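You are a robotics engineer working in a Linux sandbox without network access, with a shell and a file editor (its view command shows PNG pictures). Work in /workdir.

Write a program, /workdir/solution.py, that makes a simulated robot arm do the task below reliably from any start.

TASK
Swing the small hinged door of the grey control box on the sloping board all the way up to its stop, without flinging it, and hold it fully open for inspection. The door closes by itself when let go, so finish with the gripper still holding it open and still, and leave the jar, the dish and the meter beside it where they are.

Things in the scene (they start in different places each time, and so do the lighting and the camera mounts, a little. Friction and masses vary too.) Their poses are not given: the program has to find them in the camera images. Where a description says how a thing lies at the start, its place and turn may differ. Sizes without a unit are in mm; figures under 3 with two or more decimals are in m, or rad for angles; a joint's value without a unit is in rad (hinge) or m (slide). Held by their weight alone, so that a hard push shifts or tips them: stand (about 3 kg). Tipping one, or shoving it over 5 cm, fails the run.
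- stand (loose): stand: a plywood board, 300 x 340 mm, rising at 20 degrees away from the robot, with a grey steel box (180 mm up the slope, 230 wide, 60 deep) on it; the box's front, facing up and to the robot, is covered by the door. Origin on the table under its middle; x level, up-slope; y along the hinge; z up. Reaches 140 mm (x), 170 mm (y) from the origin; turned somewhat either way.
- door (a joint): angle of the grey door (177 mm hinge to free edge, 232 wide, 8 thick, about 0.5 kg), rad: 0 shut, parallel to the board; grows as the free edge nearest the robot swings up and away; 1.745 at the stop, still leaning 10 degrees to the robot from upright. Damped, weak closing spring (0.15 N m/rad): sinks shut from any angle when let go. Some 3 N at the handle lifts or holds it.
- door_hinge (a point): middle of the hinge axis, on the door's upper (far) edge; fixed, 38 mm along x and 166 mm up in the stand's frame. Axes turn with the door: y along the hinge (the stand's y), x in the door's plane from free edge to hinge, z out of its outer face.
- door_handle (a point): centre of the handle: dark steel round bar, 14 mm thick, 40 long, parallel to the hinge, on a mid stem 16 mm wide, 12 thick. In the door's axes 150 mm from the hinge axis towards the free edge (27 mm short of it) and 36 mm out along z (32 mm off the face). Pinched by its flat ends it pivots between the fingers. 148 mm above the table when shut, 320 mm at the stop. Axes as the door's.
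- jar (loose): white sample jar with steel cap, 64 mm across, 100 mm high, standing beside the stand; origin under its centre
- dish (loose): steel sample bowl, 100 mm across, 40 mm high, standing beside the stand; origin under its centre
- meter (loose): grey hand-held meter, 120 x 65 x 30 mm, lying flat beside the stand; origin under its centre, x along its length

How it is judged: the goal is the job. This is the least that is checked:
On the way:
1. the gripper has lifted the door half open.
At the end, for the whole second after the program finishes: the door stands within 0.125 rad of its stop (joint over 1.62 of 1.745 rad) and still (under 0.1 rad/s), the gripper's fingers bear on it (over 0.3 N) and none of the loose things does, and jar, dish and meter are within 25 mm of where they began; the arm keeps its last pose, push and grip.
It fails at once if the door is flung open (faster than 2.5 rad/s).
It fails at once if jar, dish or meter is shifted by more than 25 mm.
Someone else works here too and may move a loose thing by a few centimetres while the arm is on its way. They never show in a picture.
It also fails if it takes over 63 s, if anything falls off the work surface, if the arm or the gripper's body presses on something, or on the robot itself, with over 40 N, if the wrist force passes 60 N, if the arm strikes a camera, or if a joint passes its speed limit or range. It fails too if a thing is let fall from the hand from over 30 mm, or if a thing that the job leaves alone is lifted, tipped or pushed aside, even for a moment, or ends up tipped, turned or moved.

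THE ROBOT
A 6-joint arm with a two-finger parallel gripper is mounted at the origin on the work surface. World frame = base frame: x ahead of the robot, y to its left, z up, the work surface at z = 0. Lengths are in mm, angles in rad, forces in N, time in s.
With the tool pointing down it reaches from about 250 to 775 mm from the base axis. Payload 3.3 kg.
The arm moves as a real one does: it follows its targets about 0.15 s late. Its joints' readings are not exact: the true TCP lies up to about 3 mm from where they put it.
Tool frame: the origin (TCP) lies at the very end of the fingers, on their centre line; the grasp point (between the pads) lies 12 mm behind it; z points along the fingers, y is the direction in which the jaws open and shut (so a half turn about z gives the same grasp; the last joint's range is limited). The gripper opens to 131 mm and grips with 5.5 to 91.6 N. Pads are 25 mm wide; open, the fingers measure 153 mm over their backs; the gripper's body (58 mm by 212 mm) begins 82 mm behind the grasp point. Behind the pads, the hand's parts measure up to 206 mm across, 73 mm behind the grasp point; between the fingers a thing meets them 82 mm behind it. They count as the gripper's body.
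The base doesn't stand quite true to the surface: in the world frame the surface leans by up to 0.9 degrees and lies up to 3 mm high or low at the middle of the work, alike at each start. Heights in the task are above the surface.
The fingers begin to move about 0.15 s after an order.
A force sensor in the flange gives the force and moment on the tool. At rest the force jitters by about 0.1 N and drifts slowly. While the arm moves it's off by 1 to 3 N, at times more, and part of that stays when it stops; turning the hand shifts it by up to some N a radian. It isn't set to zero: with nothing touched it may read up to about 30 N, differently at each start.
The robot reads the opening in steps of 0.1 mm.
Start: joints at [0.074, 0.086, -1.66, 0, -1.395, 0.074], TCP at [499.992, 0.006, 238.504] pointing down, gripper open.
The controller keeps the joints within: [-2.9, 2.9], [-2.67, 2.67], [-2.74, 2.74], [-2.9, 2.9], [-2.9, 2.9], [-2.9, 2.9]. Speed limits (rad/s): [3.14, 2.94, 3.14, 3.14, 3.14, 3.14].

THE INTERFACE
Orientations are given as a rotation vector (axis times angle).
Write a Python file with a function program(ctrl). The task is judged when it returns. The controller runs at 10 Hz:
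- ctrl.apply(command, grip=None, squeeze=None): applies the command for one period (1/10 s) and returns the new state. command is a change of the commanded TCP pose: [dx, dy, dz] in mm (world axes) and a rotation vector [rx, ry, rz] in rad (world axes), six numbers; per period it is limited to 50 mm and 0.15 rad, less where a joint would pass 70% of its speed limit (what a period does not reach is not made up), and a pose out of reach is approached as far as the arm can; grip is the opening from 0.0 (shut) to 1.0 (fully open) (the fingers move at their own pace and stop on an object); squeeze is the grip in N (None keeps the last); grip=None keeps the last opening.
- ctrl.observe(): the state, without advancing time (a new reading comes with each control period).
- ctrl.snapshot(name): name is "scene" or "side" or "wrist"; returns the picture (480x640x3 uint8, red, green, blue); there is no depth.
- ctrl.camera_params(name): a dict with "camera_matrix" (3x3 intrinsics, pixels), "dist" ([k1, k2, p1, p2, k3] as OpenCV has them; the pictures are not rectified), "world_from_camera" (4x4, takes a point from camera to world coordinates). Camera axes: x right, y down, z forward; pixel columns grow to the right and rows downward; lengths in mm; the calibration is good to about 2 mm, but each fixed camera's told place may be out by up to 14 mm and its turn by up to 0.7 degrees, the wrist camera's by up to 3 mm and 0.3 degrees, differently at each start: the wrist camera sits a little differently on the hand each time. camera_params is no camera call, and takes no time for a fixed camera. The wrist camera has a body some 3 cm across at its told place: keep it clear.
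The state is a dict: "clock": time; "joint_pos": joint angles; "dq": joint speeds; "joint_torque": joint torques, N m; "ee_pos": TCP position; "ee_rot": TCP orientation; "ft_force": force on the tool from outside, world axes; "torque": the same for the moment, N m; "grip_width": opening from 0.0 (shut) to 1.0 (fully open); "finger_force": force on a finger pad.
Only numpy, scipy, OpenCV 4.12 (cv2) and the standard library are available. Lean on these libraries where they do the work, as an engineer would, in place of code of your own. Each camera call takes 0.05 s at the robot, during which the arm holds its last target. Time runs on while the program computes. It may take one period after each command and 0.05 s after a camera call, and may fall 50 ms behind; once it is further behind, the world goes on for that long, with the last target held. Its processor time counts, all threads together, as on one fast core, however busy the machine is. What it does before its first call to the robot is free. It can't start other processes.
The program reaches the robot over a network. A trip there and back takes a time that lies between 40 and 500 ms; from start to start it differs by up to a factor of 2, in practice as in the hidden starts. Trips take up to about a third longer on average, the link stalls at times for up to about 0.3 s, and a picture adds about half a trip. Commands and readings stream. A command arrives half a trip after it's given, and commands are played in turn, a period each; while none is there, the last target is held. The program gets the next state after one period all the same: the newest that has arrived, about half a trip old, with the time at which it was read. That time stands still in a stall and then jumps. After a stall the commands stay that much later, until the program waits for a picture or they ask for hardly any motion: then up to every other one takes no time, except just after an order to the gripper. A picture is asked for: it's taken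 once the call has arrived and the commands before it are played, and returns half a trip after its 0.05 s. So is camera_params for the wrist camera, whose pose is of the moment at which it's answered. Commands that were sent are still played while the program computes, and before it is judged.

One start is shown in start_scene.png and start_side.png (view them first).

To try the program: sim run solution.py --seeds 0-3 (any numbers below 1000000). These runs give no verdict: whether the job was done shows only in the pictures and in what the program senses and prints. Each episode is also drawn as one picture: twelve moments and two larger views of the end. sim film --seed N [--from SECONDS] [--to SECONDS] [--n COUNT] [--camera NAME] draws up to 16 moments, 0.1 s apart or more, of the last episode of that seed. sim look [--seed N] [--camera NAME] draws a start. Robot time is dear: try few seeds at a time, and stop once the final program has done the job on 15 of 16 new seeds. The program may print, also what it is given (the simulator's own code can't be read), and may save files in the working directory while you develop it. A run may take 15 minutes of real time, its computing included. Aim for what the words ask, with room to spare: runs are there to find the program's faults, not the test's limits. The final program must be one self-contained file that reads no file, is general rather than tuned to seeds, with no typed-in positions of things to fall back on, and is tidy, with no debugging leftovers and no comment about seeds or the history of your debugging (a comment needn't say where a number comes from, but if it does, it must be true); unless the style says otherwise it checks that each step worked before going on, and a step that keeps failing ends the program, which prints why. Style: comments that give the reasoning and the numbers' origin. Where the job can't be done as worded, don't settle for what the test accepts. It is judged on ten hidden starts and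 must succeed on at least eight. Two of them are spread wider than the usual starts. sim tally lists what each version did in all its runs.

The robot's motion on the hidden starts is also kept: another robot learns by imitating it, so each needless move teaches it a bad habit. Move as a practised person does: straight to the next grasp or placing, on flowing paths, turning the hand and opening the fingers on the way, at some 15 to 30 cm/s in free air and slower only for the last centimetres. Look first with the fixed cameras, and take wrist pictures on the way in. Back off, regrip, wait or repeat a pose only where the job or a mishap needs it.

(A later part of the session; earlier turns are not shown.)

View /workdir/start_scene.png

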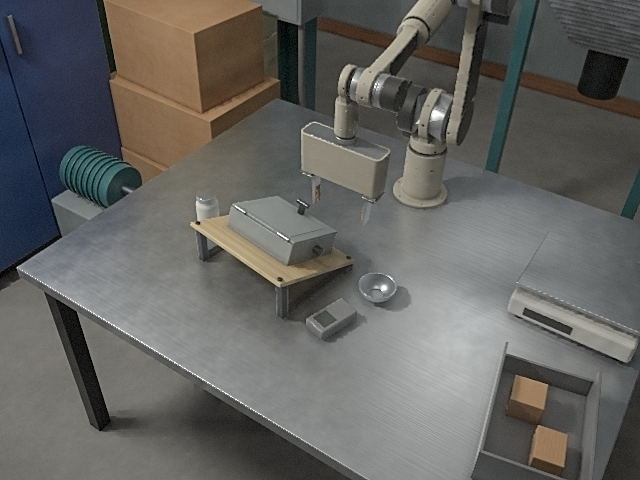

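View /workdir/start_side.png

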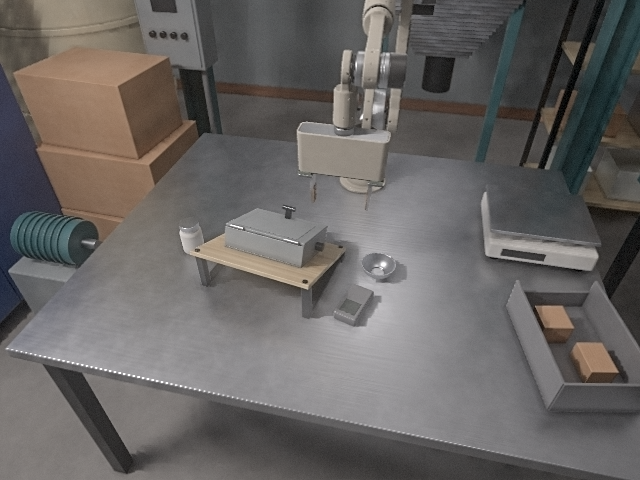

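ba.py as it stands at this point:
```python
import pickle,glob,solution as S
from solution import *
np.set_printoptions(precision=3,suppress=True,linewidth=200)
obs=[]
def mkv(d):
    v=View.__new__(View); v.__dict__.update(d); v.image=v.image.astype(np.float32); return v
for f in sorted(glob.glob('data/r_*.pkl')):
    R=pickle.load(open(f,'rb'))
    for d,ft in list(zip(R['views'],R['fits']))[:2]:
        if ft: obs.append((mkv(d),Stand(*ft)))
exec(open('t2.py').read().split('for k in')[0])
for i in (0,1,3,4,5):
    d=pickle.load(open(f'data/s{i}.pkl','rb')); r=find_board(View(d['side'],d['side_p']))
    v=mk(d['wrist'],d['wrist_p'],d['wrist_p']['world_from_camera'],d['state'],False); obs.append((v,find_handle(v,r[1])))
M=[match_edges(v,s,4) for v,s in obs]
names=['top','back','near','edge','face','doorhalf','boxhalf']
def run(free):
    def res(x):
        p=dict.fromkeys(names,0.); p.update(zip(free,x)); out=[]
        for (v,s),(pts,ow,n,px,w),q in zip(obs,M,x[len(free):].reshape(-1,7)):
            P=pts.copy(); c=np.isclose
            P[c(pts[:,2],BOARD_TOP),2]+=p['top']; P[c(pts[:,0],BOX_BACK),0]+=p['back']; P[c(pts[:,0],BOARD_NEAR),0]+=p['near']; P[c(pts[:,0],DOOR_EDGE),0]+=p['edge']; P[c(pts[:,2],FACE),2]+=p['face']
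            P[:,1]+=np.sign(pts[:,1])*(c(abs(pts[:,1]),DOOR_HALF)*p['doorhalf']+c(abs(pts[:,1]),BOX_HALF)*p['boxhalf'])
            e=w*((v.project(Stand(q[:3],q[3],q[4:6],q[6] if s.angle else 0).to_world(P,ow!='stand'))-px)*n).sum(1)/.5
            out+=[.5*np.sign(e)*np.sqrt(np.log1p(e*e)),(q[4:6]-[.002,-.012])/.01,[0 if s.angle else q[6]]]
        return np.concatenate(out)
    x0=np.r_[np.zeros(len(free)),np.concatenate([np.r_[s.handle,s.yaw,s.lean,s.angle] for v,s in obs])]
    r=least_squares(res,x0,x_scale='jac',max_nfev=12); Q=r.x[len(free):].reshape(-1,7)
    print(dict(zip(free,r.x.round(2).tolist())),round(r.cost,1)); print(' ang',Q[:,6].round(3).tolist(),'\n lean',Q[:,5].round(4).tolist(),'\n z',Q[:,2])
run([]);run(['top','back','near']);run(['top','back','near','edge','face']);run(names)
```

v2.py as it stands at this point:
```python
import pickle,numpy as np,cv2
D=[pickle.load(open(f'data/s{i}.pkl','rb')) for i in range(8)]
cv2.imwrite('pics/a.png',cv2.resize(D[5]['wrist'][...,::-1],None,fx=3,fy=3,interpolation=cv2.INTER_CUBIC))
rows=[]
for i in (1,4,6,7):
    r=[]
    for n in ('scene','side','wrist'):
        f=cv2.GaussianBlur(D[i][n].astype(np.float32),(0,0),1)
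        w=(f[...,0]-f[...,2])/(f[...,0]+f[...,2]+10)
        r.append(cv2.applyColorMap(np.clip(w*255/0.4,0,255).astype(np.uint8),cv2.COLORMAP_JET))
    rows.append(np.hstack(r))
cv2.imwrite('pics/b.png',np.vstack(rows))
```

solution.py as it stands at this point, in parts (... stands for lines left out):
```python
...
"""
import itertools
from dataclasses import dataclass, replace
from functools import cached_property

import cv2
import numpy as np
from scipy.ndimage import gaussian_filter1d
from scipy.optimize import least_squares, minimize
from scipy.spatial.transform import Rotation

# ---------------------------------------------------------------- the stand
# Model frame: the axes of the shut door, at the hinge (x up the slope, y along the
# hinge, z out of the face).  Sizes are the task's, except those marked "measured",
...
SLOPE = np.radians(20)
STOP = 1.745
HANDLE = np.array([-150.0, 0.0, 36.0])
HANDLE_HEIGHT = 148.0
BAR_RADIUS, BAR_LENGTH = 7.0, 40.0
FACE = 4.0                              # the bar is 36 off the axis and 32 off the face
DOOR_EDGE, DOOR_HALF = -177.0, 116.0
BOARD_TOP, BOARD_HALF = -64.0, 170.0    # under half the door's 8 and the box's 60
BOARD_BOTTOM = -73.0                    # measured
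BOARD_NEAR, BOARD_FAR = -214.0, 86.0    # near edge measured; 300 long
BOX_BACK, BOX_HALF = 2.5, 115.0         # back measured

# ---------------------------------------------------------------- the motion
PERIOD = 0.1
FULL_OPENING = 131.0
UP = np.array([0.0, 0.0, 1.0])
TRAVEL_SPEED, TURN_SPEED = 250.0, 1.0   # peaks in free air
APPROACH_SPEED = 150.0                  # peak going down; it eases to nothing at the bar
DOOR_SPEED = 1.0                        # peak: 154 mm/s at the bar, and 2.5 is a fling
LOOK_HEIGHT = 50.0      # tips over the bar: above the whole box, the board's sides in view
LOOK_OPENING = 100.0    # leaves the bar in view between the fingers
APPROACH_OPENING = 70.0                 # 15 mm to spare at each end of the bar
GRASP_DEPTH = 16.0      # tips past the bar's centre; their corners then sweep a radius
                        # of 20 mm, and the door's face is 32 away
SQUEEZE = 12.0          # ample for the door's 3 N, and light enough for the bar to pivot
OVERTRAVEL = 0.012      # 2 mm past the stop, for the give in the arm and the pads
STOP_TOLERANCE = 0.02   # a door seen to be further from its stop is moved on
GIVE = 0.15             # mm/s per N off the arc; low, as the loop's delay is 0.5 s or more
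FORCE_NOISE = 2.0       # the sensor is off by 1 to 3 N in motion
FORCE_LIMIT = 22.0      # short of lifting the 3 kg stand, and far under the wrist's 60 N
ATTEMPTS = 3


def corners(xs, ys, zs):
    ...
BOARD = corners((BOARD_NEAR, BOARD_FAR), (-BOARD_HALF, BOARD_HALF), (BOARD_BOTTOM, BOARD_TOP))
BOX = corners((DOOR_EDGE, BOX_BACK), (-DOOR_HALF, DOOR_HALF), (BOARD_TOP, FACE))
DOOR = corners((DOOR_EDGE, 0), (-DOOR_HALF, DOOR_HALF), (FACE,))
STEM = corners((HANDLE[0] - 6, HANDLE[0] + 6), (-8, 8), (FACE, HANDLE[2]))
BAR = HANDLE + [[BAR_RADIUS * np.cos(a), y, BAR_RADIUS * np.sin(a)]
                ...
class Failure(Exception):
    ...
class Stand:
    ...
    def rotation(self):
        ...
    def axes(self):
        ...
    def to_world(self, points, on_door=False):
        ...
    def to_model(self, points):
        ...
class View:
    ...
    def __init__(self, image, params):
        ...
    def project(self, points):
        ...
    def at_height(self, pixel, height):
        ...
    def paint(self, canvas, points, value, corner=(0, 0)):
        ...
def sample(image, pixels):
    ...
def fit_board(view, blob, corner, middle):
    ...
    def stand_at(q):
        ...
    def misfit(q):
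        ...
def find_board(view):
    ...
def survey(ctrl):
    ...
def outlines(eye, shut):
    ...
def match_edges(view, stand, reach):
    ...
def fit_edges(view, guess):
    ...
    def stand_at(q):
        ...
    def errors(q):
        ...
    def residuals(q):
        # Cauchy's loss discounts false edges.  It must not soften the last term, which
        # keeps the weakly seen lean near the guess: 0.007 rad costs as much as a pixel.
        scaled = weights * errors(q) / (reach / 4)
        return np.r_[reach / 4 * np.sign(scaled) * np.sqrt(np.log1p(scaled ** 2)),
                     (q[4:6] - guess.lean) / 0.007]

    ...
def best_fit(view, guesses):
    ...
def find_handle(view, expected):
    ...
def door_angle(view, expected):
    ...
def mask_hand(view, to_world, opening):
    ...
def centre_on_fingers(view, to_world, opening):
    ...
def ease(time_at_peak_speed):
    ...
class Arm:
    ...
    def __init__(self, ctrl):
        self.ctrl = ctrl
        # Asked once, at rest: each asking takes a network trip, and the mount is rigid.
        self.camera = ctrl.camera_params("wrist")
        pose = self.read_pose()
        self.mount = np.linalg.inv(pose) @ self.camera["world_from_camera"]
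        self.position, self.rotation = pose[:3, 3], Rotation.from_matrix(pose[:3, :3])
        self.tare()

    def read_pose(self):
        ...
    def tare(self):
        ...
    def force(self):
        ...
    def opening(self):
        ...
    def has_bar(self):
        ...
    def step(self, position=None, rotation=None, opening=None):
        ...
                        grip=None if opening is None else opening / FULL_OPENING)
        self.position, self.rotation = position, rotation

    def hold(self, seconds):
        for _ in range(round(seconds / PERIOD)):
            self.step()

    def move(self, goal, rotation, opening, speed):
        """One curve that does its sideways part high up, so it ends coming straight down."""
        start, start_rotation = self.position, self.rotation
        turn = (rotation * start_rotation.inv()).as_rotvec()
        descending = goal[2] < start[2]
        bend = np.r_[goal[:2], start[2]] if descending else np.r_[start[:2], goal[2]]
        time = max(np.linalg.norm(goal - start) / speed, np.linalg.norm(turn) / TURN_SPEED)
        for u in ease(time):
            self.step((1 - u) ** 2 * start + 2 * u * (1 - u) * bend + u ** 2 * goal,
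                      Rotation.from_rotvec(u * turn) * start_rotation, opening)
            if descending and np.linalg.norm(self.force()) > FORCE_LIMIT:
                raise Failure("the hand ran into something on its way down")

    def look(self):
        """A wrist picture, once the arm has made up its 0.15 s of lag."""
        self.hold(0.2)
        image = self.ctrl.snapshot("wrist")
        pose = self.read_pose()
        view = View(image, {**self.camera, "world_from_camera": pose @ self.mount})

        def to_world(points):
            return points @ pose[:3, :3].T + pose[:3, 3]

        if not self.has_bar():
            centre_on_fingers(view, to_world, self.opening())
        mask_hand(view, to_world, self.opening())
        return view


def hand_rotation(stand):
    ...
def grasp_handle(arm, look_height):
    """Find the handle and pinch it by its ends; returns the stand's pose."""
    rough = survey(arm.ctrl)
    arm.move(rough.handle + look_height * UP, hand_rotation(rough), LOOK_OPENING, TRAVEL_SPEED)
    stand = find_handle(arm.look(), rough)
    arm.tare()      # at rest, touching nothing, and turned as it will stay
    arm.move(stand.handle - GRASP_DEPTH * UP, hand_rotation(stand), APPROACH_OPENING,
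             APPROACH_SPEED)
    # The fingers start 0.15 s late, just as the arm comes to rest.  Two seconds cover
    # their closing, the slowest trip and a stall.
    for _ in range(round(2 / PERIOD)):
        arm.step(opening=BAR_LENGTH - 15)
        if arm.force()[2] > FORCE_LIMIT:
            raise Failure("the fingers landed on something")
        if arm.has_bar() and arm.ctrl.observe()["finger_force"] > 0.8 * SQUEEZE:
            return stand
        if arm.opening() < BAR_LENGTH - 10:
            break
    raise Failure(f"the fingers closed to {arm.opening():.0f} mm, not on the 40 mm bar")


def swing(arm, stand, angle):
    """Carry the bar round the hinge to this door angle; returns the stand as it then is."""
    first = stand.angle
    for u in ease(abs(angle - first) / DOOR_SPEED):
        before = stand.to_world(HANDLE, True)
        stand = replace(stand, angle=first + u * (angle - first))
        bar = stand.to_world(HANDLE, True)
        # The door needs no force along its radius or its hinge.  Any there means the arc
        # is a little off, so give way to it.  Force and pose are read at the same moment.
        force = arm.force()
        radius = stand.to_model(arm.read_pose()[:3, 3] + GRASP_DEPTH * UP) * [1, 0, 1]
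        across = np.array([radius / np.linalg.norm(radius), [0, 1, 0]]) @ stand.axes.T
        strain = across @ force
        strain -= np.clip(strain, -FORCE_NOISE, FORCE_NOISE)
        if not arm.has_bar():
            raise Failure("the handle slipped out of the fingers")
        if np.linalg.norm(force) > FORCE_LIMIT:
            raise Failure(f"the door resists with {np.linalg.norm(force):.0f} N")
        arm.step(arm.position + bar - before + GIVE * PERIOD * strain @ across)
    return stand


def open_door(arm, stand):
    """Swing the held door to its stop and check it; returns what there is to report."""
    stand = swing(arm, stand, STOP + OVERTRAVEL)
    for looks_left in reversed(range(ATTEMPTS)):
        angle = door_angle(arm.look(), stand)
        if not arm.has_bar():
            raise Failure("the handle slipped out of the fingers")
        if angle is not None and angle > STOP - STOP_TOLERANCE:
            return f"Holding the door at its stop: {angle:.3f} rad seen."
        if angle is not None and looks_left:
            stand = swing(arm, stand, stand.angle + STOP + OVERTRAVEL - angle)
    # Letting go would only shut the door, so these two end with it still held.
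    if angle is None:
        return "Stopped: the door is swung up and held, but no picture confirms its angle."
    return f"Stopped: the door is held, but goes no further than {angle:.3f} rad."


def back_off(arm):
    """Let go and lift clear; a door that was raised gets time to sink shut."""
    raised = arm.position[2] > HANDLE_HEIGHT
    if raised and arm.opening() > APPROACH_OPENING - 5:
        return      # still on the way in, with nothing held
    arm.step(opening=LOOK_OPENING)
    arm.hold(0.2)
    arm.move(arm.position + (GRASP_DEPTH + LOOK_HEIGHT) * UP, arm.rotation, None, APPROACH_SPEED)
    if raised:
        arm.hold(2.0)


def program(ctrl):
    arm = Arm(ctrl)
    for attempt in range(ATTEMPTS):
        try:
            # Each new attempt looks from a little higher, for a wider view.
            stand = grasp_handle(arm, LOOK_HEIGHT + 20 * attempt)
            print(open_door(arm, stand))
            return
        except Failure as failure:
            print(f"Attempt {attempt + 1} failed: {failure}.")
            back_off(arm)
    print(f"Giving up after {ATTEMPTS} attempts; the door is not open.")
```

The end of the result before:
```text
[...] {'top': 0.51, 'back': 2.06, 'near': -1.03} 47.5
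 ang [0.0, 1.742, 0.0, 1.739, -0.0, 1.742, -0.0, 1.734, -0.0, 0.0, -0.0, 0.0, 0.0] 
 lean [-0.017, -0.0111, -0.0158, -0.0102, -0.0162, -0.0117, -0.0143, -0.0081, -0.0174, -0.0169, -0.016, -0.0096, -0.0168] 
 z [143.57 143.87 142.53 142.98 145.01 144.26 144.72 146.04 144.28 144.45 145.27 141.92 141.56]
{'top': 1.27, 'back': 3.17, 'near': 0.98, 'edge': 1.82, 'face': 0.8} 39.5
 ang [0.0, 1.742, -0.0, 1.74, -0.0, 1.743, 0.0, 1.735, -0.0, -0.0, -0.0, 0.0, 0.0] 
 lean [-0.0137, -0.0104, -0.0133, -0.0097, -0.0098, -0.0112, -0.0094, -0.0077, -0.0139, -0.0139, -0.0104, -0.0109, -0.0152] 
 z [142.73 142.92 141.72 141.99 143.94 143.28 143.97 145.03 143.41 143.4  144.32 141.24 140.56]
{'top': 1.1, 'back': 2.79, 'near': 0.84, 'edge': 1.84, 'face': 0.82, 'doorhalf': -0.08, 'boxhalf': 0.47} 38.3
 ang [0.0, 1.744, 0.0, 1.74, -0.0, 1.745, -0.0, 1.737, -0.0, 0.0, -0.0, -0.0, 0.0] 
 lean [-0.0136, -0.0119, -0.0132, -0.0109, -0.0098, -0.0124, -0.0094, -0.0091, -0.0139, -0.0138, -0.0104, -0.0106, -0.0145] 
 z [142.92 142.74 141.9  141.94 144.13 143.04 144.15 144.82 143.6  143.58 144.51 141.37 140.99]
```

```bash
cd /workdir; sed -i 's/^run(\[\]).*/run(["back","near","edge"]);run(["top","back","near","edge"])/' ba.py; OMP_NUM_THREADS=1 python3 ba.py
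python3 - <<'E'
s=open('solution.py').read()
def rep(a,b):
    global s
    assert s.count(a)==1,a
    s=s.replace(a,b)
def block(a,b,new):
    global s
    i=s.index(a); j=s.index(b,i); s=s[:i]+new+s[j:]
rep("BOX_BACK, BOX_HALF = 2.5,","BOX_BACK, BOX_HALF = 5.0,")
rep("0.007 rad costs","0.01 rad costs"); rep("/ 0.007]","/ 0.01]")
rep("STOP_TOLERANCE = 0.02   # a door seen to be further from its stop is moved on","STOP_TOLERANCE = 0.025  # a door seen further from its stop is moved on; pictures give\n                        # the angle to about 0.01")
block("    def move(self","    def look(self",'''    def move(self, goal, rotation, opening, speed, via=None):
        """Go straight, or on one curve drawn towards via, turning and opening on the way."""
        start, start_rotation = self.position, self.rotation
        turn = (rotation * start_rotation.inv()).as_rotvec()
        controls = np.array([start, goal] if via is None else [start, via, goal])
        path, knots = BPoly(controls[:, None], [0, 1]), np.linspace(0, 1, 30)
        lengths = np.r_[0, np.cumsum(np.linalg.norm(np.diff(path(knots), axis=0), axis=1))]
        for u in ease(max(lengths[-1] / speed, np.linalg.norm(turn) / TURN_SPEED)):
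            self.step(path(np.interp(u * lengths[-1], lengths, knots)),
                      Rotation.from_rotvec(u * turn) * start_rotation, opening)
            if goal[2] < start[2] and np.linalg.norm(self.force()) > FORCE_LIMIT:
                raise Failure("the hand ran into something on its way down")

''')
rep("from scipy.ndimage","from scipy.interpolate import BPoly\nfrom scipy.ndimage")
rep("APPROACH_SPEED = 150.0 ","APPROACH_SPEED = 140.0 ")
rep('''    arm.move(stand.handle - GRASP_DEPTH * UP, hand_rotation(stand), APPROACH_OPENING,
             APPROACH_SPEED)
''','''    # The curve makes its sideways correction high up and passes the bar going straight down.
    arm.move(stand.handle - GRASP_DEPTH * UP, hand_rotation(stand), APPROACH_OPENING,
             APPROACH_SPEED, via=stand.handle + look_height * UP)
''')
rep('''        self.tare()

    def read_pose''','''        self.carried = []       # the positions the bar was carried from, to retrace if need be
        self.tare()

    def read_pose''')
rep('''        arm.step(arm.position + bar''','''        arm.carried.append(arm.position)
        arm.step(arm.position + bar''')
block("def open_door","def program",'''def open_door(arm, stand):
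    """Swing the held door to its stop and check it; returns what there is to report."""
    reached = 0.0
    for _ in range(ATTEMPTS):
        stand = swing(arm, stand, stand.angle + STOP + OVERTRAVEL - reached)
        seen = door_angle(arm.look(), stand) or door_angle(arm.look(), stand)
        if not arm.has_bar():
            raise Failure("the handle slipped out of the fingers")
        # Letting go would only shut the door, so even the bad endings keep it held.
        if seen is None:
            return "Stopped: the door is swung up and held, but no picture confirms its angle."
        if seen > STOP - STOP_TOLERANCE:
            return f"Holding the door at its stop: {seen:.3f} rad seen."
        if seen < reached + 0.01:
            break       # pushing on only slides the stand
        reached = seen
    return f"Stopped: the door is held, but goes no further than {seen:.3f} rad."


def back_off(arm):
    """Lower a door that is still held, let go, and lift the fingers clear of the handle."""
    carried, arm.carried = arm.carried, []
    if not carried and arm.position[2] > HANDLE_HEIGHT + LOOK_HEIGHT / 2:
        return          # clear already
    if arm.has_bar():
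        for position in reversed(carried):
            arm.step(position)
    dropped = bool(carried) and not arm.has_bar()
    arm.step(opening=LOOK_OPENING)
    arm.hold(0.2)       # the fingers start late
    arm.move(arm.position + (GRASP_DEPTH + LOOK_HEIGHT) * UP, arm.rotation, None, APPROACH_SPEED)
    if dropped:
        arm.hold(2.0)   # for the door to sink shut


''')
open('solution.py','w').write(s)
E
cat solution.py wrap.py > dev.py; sim run dev.py --seeds 4-9 | grep -v drawn
```

```text
{'back': 1.99, 'near': -0.09, 'edge': 1.15} 41.2
 ang [-0.0, 1.741, 0.0, 1.738, -0.0, 1.742, 0.0, 1.733, 0.0, -0.0, -0.0, 0.0, 0.0] 
 lean [-0.0126, -0.0111, -0.0129, -0.0102, -0.0106, -0.0117, -0.009, -0.0081, -0.0129, -0.0122, -0.0104, -0.0093, -0.0139] 
 z [144.08 144.37 142.94 143.49 145.28 144.76 145.05 146.54 144.75 144.7  145.39 142.35 142.04]
{'top': 0.48, 'back': 2.23, 'near': 0.24, 'edge': 1.11} 39.9
 ang [0.0, 1.742, -0.0, 1.74, 0.0, 1.743, -0.0, 1.735, -0.0, 0.0, -0.0, -0.0, 0.0] 
 lean [-0.0139, -0.0104, -0.0136, -0.0097, -0.0105, -0.0111, -0.0096, -0.0076, -0.0141, -0.0138, -0.0106, -0.0114, -0.0152] 
 z [143.7  144.   142.67 143.07 144.87 144.35 144.94 146.11 144.38 144.36 145.26 142.03 141.67]
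seed 4: ran (9.07 s, 0.05 s of it while the program computed)
  peaks (forces smoothed over 0.04 s; joint_speed as a share of its limit): {'wrist_N': 12.35, 'joint_speed': 0.22}
  printed:
    rough [470.1 -23.8 148. ] -0.422
    fit   [484.9 -12.1 142.3] -0.427 lean [ 0.0004 -0.0109] angle 0.000
    fit   [486.1 -11.2 143.3] -0.432 lean [ 0.0044 -0.009 ] angle 1.739
    Holding the door at its stop: 1.739 rad seen.
    key 86533469 end force [-5.7  3.3  8.2]
seed 5: ran (9.13 s, 0.05 s of it while the program computed)
  peaks (forces smoothed over 0.04 s; joint_speed as a share of its limit): {'wrist_N': 13.34, 'joint_speed': 0.19}
  printed:
    rough [425.3  27.9 148. ] 0.021
    fit   [436.2  39.1 142.1] 0.021 lean [ 0.0016 -0.0151] angle 0.000
    fit   [436.   40.2 142.4] 0.019 lean [ 0.0013 -0.0113] angle 1.746
    Holding the door at its stop: 1.746 rad seen.
    key 95266594 end force [-8.7  2.7  8.6]
seed 6: ran (7.86 s, 0.05 s of it while the program computed)
  peaks (forces smoothed over 0.04 s; joint_speed as a share of its limit): {'wrist_N': 10.18, 'joint_speed': 0.19}
  printed:
    rough [440.4 -73.9 148. ] 0.164
    fit   [433.6 -81.5 145.7] 0.178 lean [ 0.0029 -0.0102] angle 0.000
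    fit   [434.8 -82.8 146.9] 0.177 lean [ 0.0021 -0.0072] angle 1.742
    Holding the door at its stop: 1.742 rad seen.
    key 77673833 end force [-5.   1.6 -2.9]
seed 7: ran (9.37 s)
  peaks (forces smoothed over 0.04 s; joint_speed as a share of its limit): {'wrist_N': 14.2, 'joint_speed': 0.42}
  printed:
    rough [420.7 148.5 148. ] -0.65
    fit   [430.7 145.1 143.4] -0.655 lean [ 0.0035 -0.0071] angle 0.000
    fit   [432.  144.6 144.5] -0.646 lean [-0.0004 -0.0115] angle 1.748
    Holding the door at its stop: 1.748 rad seen.
    key 97357043 end force [-7.3  6.3  8.9]
seed 8: ran (8.47 s, 0.1 s of it while the program computed)
  peaks (forces smoothed over 0.04 s; joint_speed as a share of its limit): {'wrist_N': 9.79, 'joint_speed': 0.16}
  printed:
    rough [482.9  81.6 148. ] 0.247
    fit   [486.2  87.5 144.4] 0.291 lean [-0.0042 -0.0125] angle 0.000
    fit   [484.2  88.7 144.5] 0.285 lean [-0.0031 -0.0097] angle 1.741
    Holding the door at its stop: 1.741 rad seen.
    key 75682753 end force [-4.2 -3.5  1.1]
seed 9: ran (8.36 s)
  peaks (forces smoothed over 0.04 s; joint_speed as a share of its limit): {'wrist_N': 12.07, 'joint_speed': 0.15}
  printed:
    rough [ 429.  -135.2  148. ] -0.278
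    fit   [ 429.6 -144.9  145.4] -0.288 lean [-0.0004 -0.0168] angle 0.000
    fit   [ 428.5 -146.   144.7] -0.286 lean [-0.0006 -0.0132] angle 1.742
    Holding the door at its stop: 1.742 rad seen.
    key 96583374 end force [-6.2  3.4  8.7]
6 run
```

View /workdir/solution.py [320,500]

```bash
cd /workdir; cp $(ls -t pics/film_*_7.png | head -1) pics/b.png; sim tally
cat > mont.py <<'E'
import pickle,glob,os,sys,numpy as np,cv2
fs=sorted(glob.glob('data/r_*.pkl'),key=os.path.getmtime)[-int(sys.argv[1]):]; ims=[]
for f in fs:
    R=pickle.load(open(f,'rb'))
    for v in (R['views'][0],R['views'][-1]): ims.append(cv2.resize(v['image'][...,::-1],(320,240)))
while len(ims)%6: ims.append(ims[0]*0)
cv2.imwrite('pics/a.png',np.vstack([np.hstack(ims[i:i+6]) for i in range(0,len(ims),6)]))
E
python3 mont.py 10
cat > t4.py <<'E'
# offline stress: wrong expectations (as if the stand had been moved), darker and tinted light
import pickle,glob
from solution import *
rng=np.random.default_rng(0)
def mkv(d,g):
    v=View.__new__(View); v.__dict__.update(d); v.image=np.clip(v.image*g+rng.normal(0,1.5,v.image.shape),0,255).astype(np.float32); return v
for f in sorted(glob.glob('data/r_*.pkl')):
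    R=pickle.load(open(f,'rb')); s=Stand(*R['fits'][0]); E=[];A=[];O=[];miss=0
    for k in range(12):
        g=rng.uniform(.45,1.3)*rng.uniform(.93,1.07,3)
        try:
            r=find_handle(mkv(R['views'][0],g),Stand(np.r_[s.handle[:2]+rng.uniform(-45,45,2),148],s.yaw+rng.uniform(-.25,.25))); E.append([np.linalg.norm(r.handle-s.handle),abs(r.yaw-s.yaw)])
        except Failure: miss+=1
        A.append(door_angle(mkv(R['views'][-1],g),replace(s,angle=1.757,handle=R['fits'][-1][0]+rng.uniform(-4,4,3))) or np.nan)
        if k<3:
            for im,p in R['fixed']:
                o,b=find_board(View(np.clip(im*g,0,255),p)); O.append((o,np.linalg.norm(b.handle-s.handle) if b else 999))
    print(f,'miss',miss,np.max(E,0).round(3),'angle %.3f %.3f none %d'%(np.nanmin(A),np.nanmax(A),np.isnan(A).sum()),'board %.2f %.0f'%(np.min(O,0)[0],np.max(O,0)[1]))
E
OMP_NUM_THREADS=1 python3 t4.py
```

View /workdir/pics/a.png

View /workdir/pics/b.png

```text
   320	    """The open door's angle against its own box, so that a stand that slid can't mislead."""
   321	    forward = expected.rotation.apply([1, 0, 0])
   322	    # With the bar held near the top of its arc, a stand that slid on has its door less open.
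   323	    seen = best_fit(view, [replace(expected, handle=expected.handle + slide * forward,
   324	                                   angle=expected.angle - slide / np.linalg.norm(HANDLE))
   325	                           for slide in range(-10, 31, 5)])
   326	    return None if seen is None else seen.angle
   327	
   328	
   329	def mask_hand(view, to_world, opening):
   330	    """Mark the pixels that the gripper's body, fingers and finger carriers cover."""
   331	    parts = [corners((-29, 29), (-110, 110), (-110, -94))]
   332	    for side in (-1, 1):    # grown by some 4 mm, for the camera's mounting error
   333	        pad = side * opening / 2
   334	        parts += [corners((-17, 17), (pad - 4 * side, pad + 15 * side), (-94, 3)),
   335	                  corners((-28, 28), (pad + 4 * side, pad + 42 * side), (-94, -82))]
   336	    for part in parts:
   337	        view.paint(view.clear, to_world(part), 0)
   338	
   339	
   340	def centre_on_fingers(view, to_world, opening):
   341	    """Shift the camera sideways so that the orange pads' tips show where they really are.
   342	
   343	    Its told place may be 3 mm out, and a pinch that far off centre shoves the stand.
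   344	    """
   345	    outwards = np.arange(-8, 8.01, 0.25)
   346	    tips = []
   347	    for side in (-1, 1):
   348	        strip = corners(range(-6, 7, 2), side * (opening / 2 + outwards), (0,))
   349	        pixels = view.project(to_world(strip)).reshape(-1, len(outwards), 2)
   350	        red, _, blue = sample(view.image, pixels).mean(0).T
   351	        warmth = (red - blue) / (red + blue + 10)
   352	        on_pad = warmth > warmth[0] + 0.05
   353	        if not on_pad.any():
   354	            return
   355	        tips.append(side * outwards[on_pad.argmax()])
   356	    if abs(tips[0] - tips[1]) < 5:      # the two must tell the same story
   357	        view.origin -= to_world([0, np.mean(tips), 0]) - to_world([0, 0, 0])
   358	
   359	
   360	# ---------------------------------------------------------------- moving
   361	def ease(time_at_peak_speed):
   362	    """Progress up to 1 at each period, from rest to rest (its peak is 1.5 times its mean)."""
   363	    count = max(int(np.ceil(1.5 * time_at_peak_speed / PERIOD)), 5)
   364	    t = np.arange(1, count + 1) / count
   365	    return t * t * (3 - 2 * t)
   366	
   367	
   368	class Arm:
   369	    """Keeps the commanded pose, since commands are changes to it and readings come late."""
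   370	
   371	    def __init__(self, ctrl):
   372	        self.ctrl = ctrl
   373	        # Asked once, at rest: each asking takes a network trip, and the mount is rigid.
   374	        self.camera = ctrl.camera_params("wrist")
   375	        pose = self.read_pose()
   376	        self.mount = np.linalg.inv(pose) @ self.camera["world_from_camera"]
   377	        self.position, self.rotation = pose[:3, 3], Rotation.from_matrix(pose[:3, :3])
   378	        self.carried = []       # the positions the bar was carried from, to retrace if need be
   379	        self.tare()
   380	
   381	    def read_pose(self):
   382	        state, pose = self.ctrl.observe(), np.eye(4)
   383	        pose[:3, :3] = Rotation.from_rotvec(state["ee_rot"]).as_matrix()
   384	        pose[:3, 3] = state["ee_pos"]
   385	        return pose
   386	
   387	    def tare(self):
   388	        self.force_offset = np.array(self.ctrl.observe()["ft_force"])
   389	
   390	    def force(self):
   391	        return self.ctrl.observe()["ft_force"] - self.force_offset
   392	
   393	    def opening(self):
   394	        return self.ctrl.observe()["grip_width"] * FULL_OPENING
   395	
   396	    def has_bar(self):
   397	        return abs(self.opening() - BAR_LENGTH) < 3
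   398	
   399	    def step(self, position=None, rotation=None, opening=None):
   400	        """One period towards this pose and opening; what isn't given is kept."""
   401	        position = self.position if position is None else position
   402	        rotation = self.rotation if rotation is None else rotation
   403	        turn = (rotation * self.rotation.inv()).as_rotvec()
   404	        self.ctrl.apply(np.r_[position - self.position, turn], squeeze=SQUEEZE,
   405	                        grip=None if opening is None else opening / FULL_OPENING)
   406	        self.position, self.rotation = position, rotation
   407	
   408	    def hold(self, seconds):
   409	        for _ in range(round(seconds / PERIOD)):
   410	            self.step()
   411	
   412	    def move(self, goal, rotation, opening, speed, via=None):
   413	        """Go straight, or on one curve drawn towards via, turning and opening on the way."""
   414	        start, start_rotation = self.position, self.rotation
   415	        turn = (rotation * start_rotation.inv()).as_rotvec()
   416	        controls = np.array([start, goal] if via is None else [start, via, goal])
   417	        path, knots = BPoly(controls[:, None], [0, 1]), np.linspace(0, 1, 30)
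   418	        lengths = np.r_[0, np.cumsum(np.linalg.norm(np.diff(path(knots), axis=0), axis=1))]
   419	        for u in ease(max(lengths[-1] / speed, np.linalg.norm(turn) / TURN_SPEED)):
   420	            self.step(path(np.interp(u * lengths[-1], lengths, knots)),
   421	                      Rotation.from_rotvec(u * turn) * start_rotation, opening)
   422	            if goal[2] < start[2] and np.linalg.norm(self.force()) > FORCE_LIMIT:
   423	                raise Failure("the hand ran into something on its way down")
   424	
   425	    def look(self):
   426	        """A wrist picture, once the arm has made up its 0.15 s of lag."""
   427	        self.hold(0.2)
   428	        image = self.ctrl.snapshot("wrist")
   429	        pose = self.read_pose()
   430	        view = View(image, {**self.camera, "world_from_camera": pose @ self.mount})
   431	
   432	        def to_world(points):
   433	            return points @ pose[:3, :3].T + pose[:3, 3]
   434	
   435	        if not self.has_bar():
   436	            centre_on_fingers(view, to_world, self.opening())
   437	        mask_hand(view, to_world, self.opening())
   438	        return view
   439	
   440	
   441	def hand_rotation(stand):
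   442	    """Fingers down, jaws along the hinge, and the camera on the hinge's side."""
   443	    return stand.rotation * Rotation.from_rotvec([np.pi, 0, 0])
   444	
   445	
   446	def grasp_handle(arm, look_height):
   447	    """Find the handle and pinch it by its ends; returns the stand's pose."""
   448	    rough = survey(arm.ctrl)
   449	    arm.move(rough.handle + look_height * UP, hand_rotation(rough), LOOK_OPENING, TRAVEL_SPEED)
   450	    stand = find_handle(arm.look(), rough)
   451	    arm.tare()      # at rest, touching nothing, and turned as it will stay
   452	    # The curve makes its sideways correction high up and passes the bar going straight down.
   453	    arm.move(stand.handle - GRASP_DEPTH * UP, hand_rotation(stand), APPROACH_OPENING,
   454	             APPROACH_SPEED, via=stand.handle + look_height * UP)
   455	    # The fingers start 0.15 s late, just as the arm comes to rest.  Two seconds cover
   456	    # their closing, the slowest trip and a stall.
   457	    for _ in range(round(2 / PERIOD)):
   458	        arm.step(opening=BAR_LENGTH - 15)
   459	        if arm.force()[2] > FORCE_LIMIT:
   460	            raise Failure("the fingers landed on something")
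   461	        if arm.has_bar() and arm.ctrl.observe()["finger_force"] > 0.8 * SQUEEZE:
   462	            return stand
   463	        if arm.opening() < BAR_LENGTH - 10:
   464	            break
   465	    raise Failure(f"the fingers closed to {arm.opening():.0f} mm, not on the 40 mm bar")
   466	
   467	
   468	def swing(arm, stand, angle):
   469	    """Carry the bar round the hinge to this door angle; returns the stand as it then is."""
   470	    first = stand.angle
   471	    for u in ease(abs(angle - first) / DOOR_SPEED):
   472	        before = stand.to_world(HANDLE, True)
   473	        stand = replace(stand, angle=first + u * (angle - first))
   474	        bar = stand.to_world(HANDLE, True)
   475	        # The door needs no force along its radius or its hinge.  Any there means the arc
   476	        # is a little off, so give way to it.  Force and pose are read at the same moment.
   477	        force = arm.force()
   478	        radius = stand.to_model(arm.read_pose()[:3, 3] + GRASP_DEPTH * UP) * [1, 0, 1]
   479	        across = np.array([radius / np.linalg.norm(radius), [0, 1, 0]]) @ stand.axes.T
   480	        strain = across @ force
   481	        strain -= np.clip(strain, -FORCE_NOISE, FORCE_NOISE)
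   482	        if not arm.has_bar():
   483	            raise Failure("the handle slipped out of the fingers")
   484	        if np.linalg.norm(force) > FORCE_LIMIT:
   485	            raise Failure(f"the door resists with {np.linalg.norm(force):.0f} N")
   486	        arm.carried.append(arm.position)
   487	        arm.step(arm.position + bar - before + GIVE * PERIOD * strain @ across)
   488	    return stand
   489	
   490	
   491	def open_door(arm, stand):
   492	    """Swing the held door to its stop and check it; returns what there is to report."""
   493	    reached = 0.0
   494	    for _ in range(ATTEMPTS):
   495	        stand = swing(arm, stand, stand.angle + STOP + OVERTRAVEL - reached)
   496	        seen = door_angle(arm.look(), stand) or door_angle(arm.look(), stand)
   497	        if not arm.has_bar():
   498	            raise Failure("the handle slipped out of the fingers")
   499	        # Letting go would only shut the door, so even the bad endings keep it held.
   500	        if seen is None:
[538 lines total]
```

```text
version 1, cap.py: 8 runs, on seeds 0-7; peak wrist force 0 N, highest fall 0 mm, largest shift of a thing to be left alone 0 mm
version 2, probe.py: 2 runs, on seeds 0-1; peak wrist force 26 N, highest fall 0 mm, largest shift of a thing to be left alone 0 mm
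version 3, dev.py: 4 runs, on seeds 0-3; peak wrist force 15 N, highest fall 0 mm, largest shift of a thing to be left alone 0 mm
version 4, dev.py: 6 runs, on seeds 4-9; peak wrist force 14 N, highest fall 0 mm, largest shift of a thing to be left alone 0 mm
The program as it stands hasn't run.
data/r_75682753.pkl miss 0 [0.161 0.   ] angle 1.741 1.741 none 0 board 0.79 23
data/r_77673833.pkl miss 0 [0.097 0.001] angle 1.740 1.742 none 0 board 0.76 21
data/r_86533469.pkl miss 0 [0.218 0.   ] angle 1.738 1.739 none 0 board 0.88 27
data/r_89796262.pkl miss 0 [0.157 0.   ] angle 1.740 1.741 none 0 board 0.84 12
data/r_92104799.pkl miss 0 [0.119 0.001] angle 1.746 1.749 none 0 board 0.90 24
data/r_95266594.pkl miss 0 [0.082 0.001] angle 1.746 1.746 none 0 board 0.78 22
data/r_96583374.pkl miss 0 [0.165 0.   ] angle 1.742 1.742 none 0 board 0.84 19
data/r_97357043.pkl miss 0 [0.12 0.  ] angle 1.745 1.749 none 0 board 0.93 20
data/r_97660096.pkl miss 0 [0.356 0.001] angle 1.739 1.740 none 0 board 0.89 28
data/r_98641469.pkl miss 0 [0.137 0.   ] angle 1.733 1.739 none 0 board 0.91 6
```

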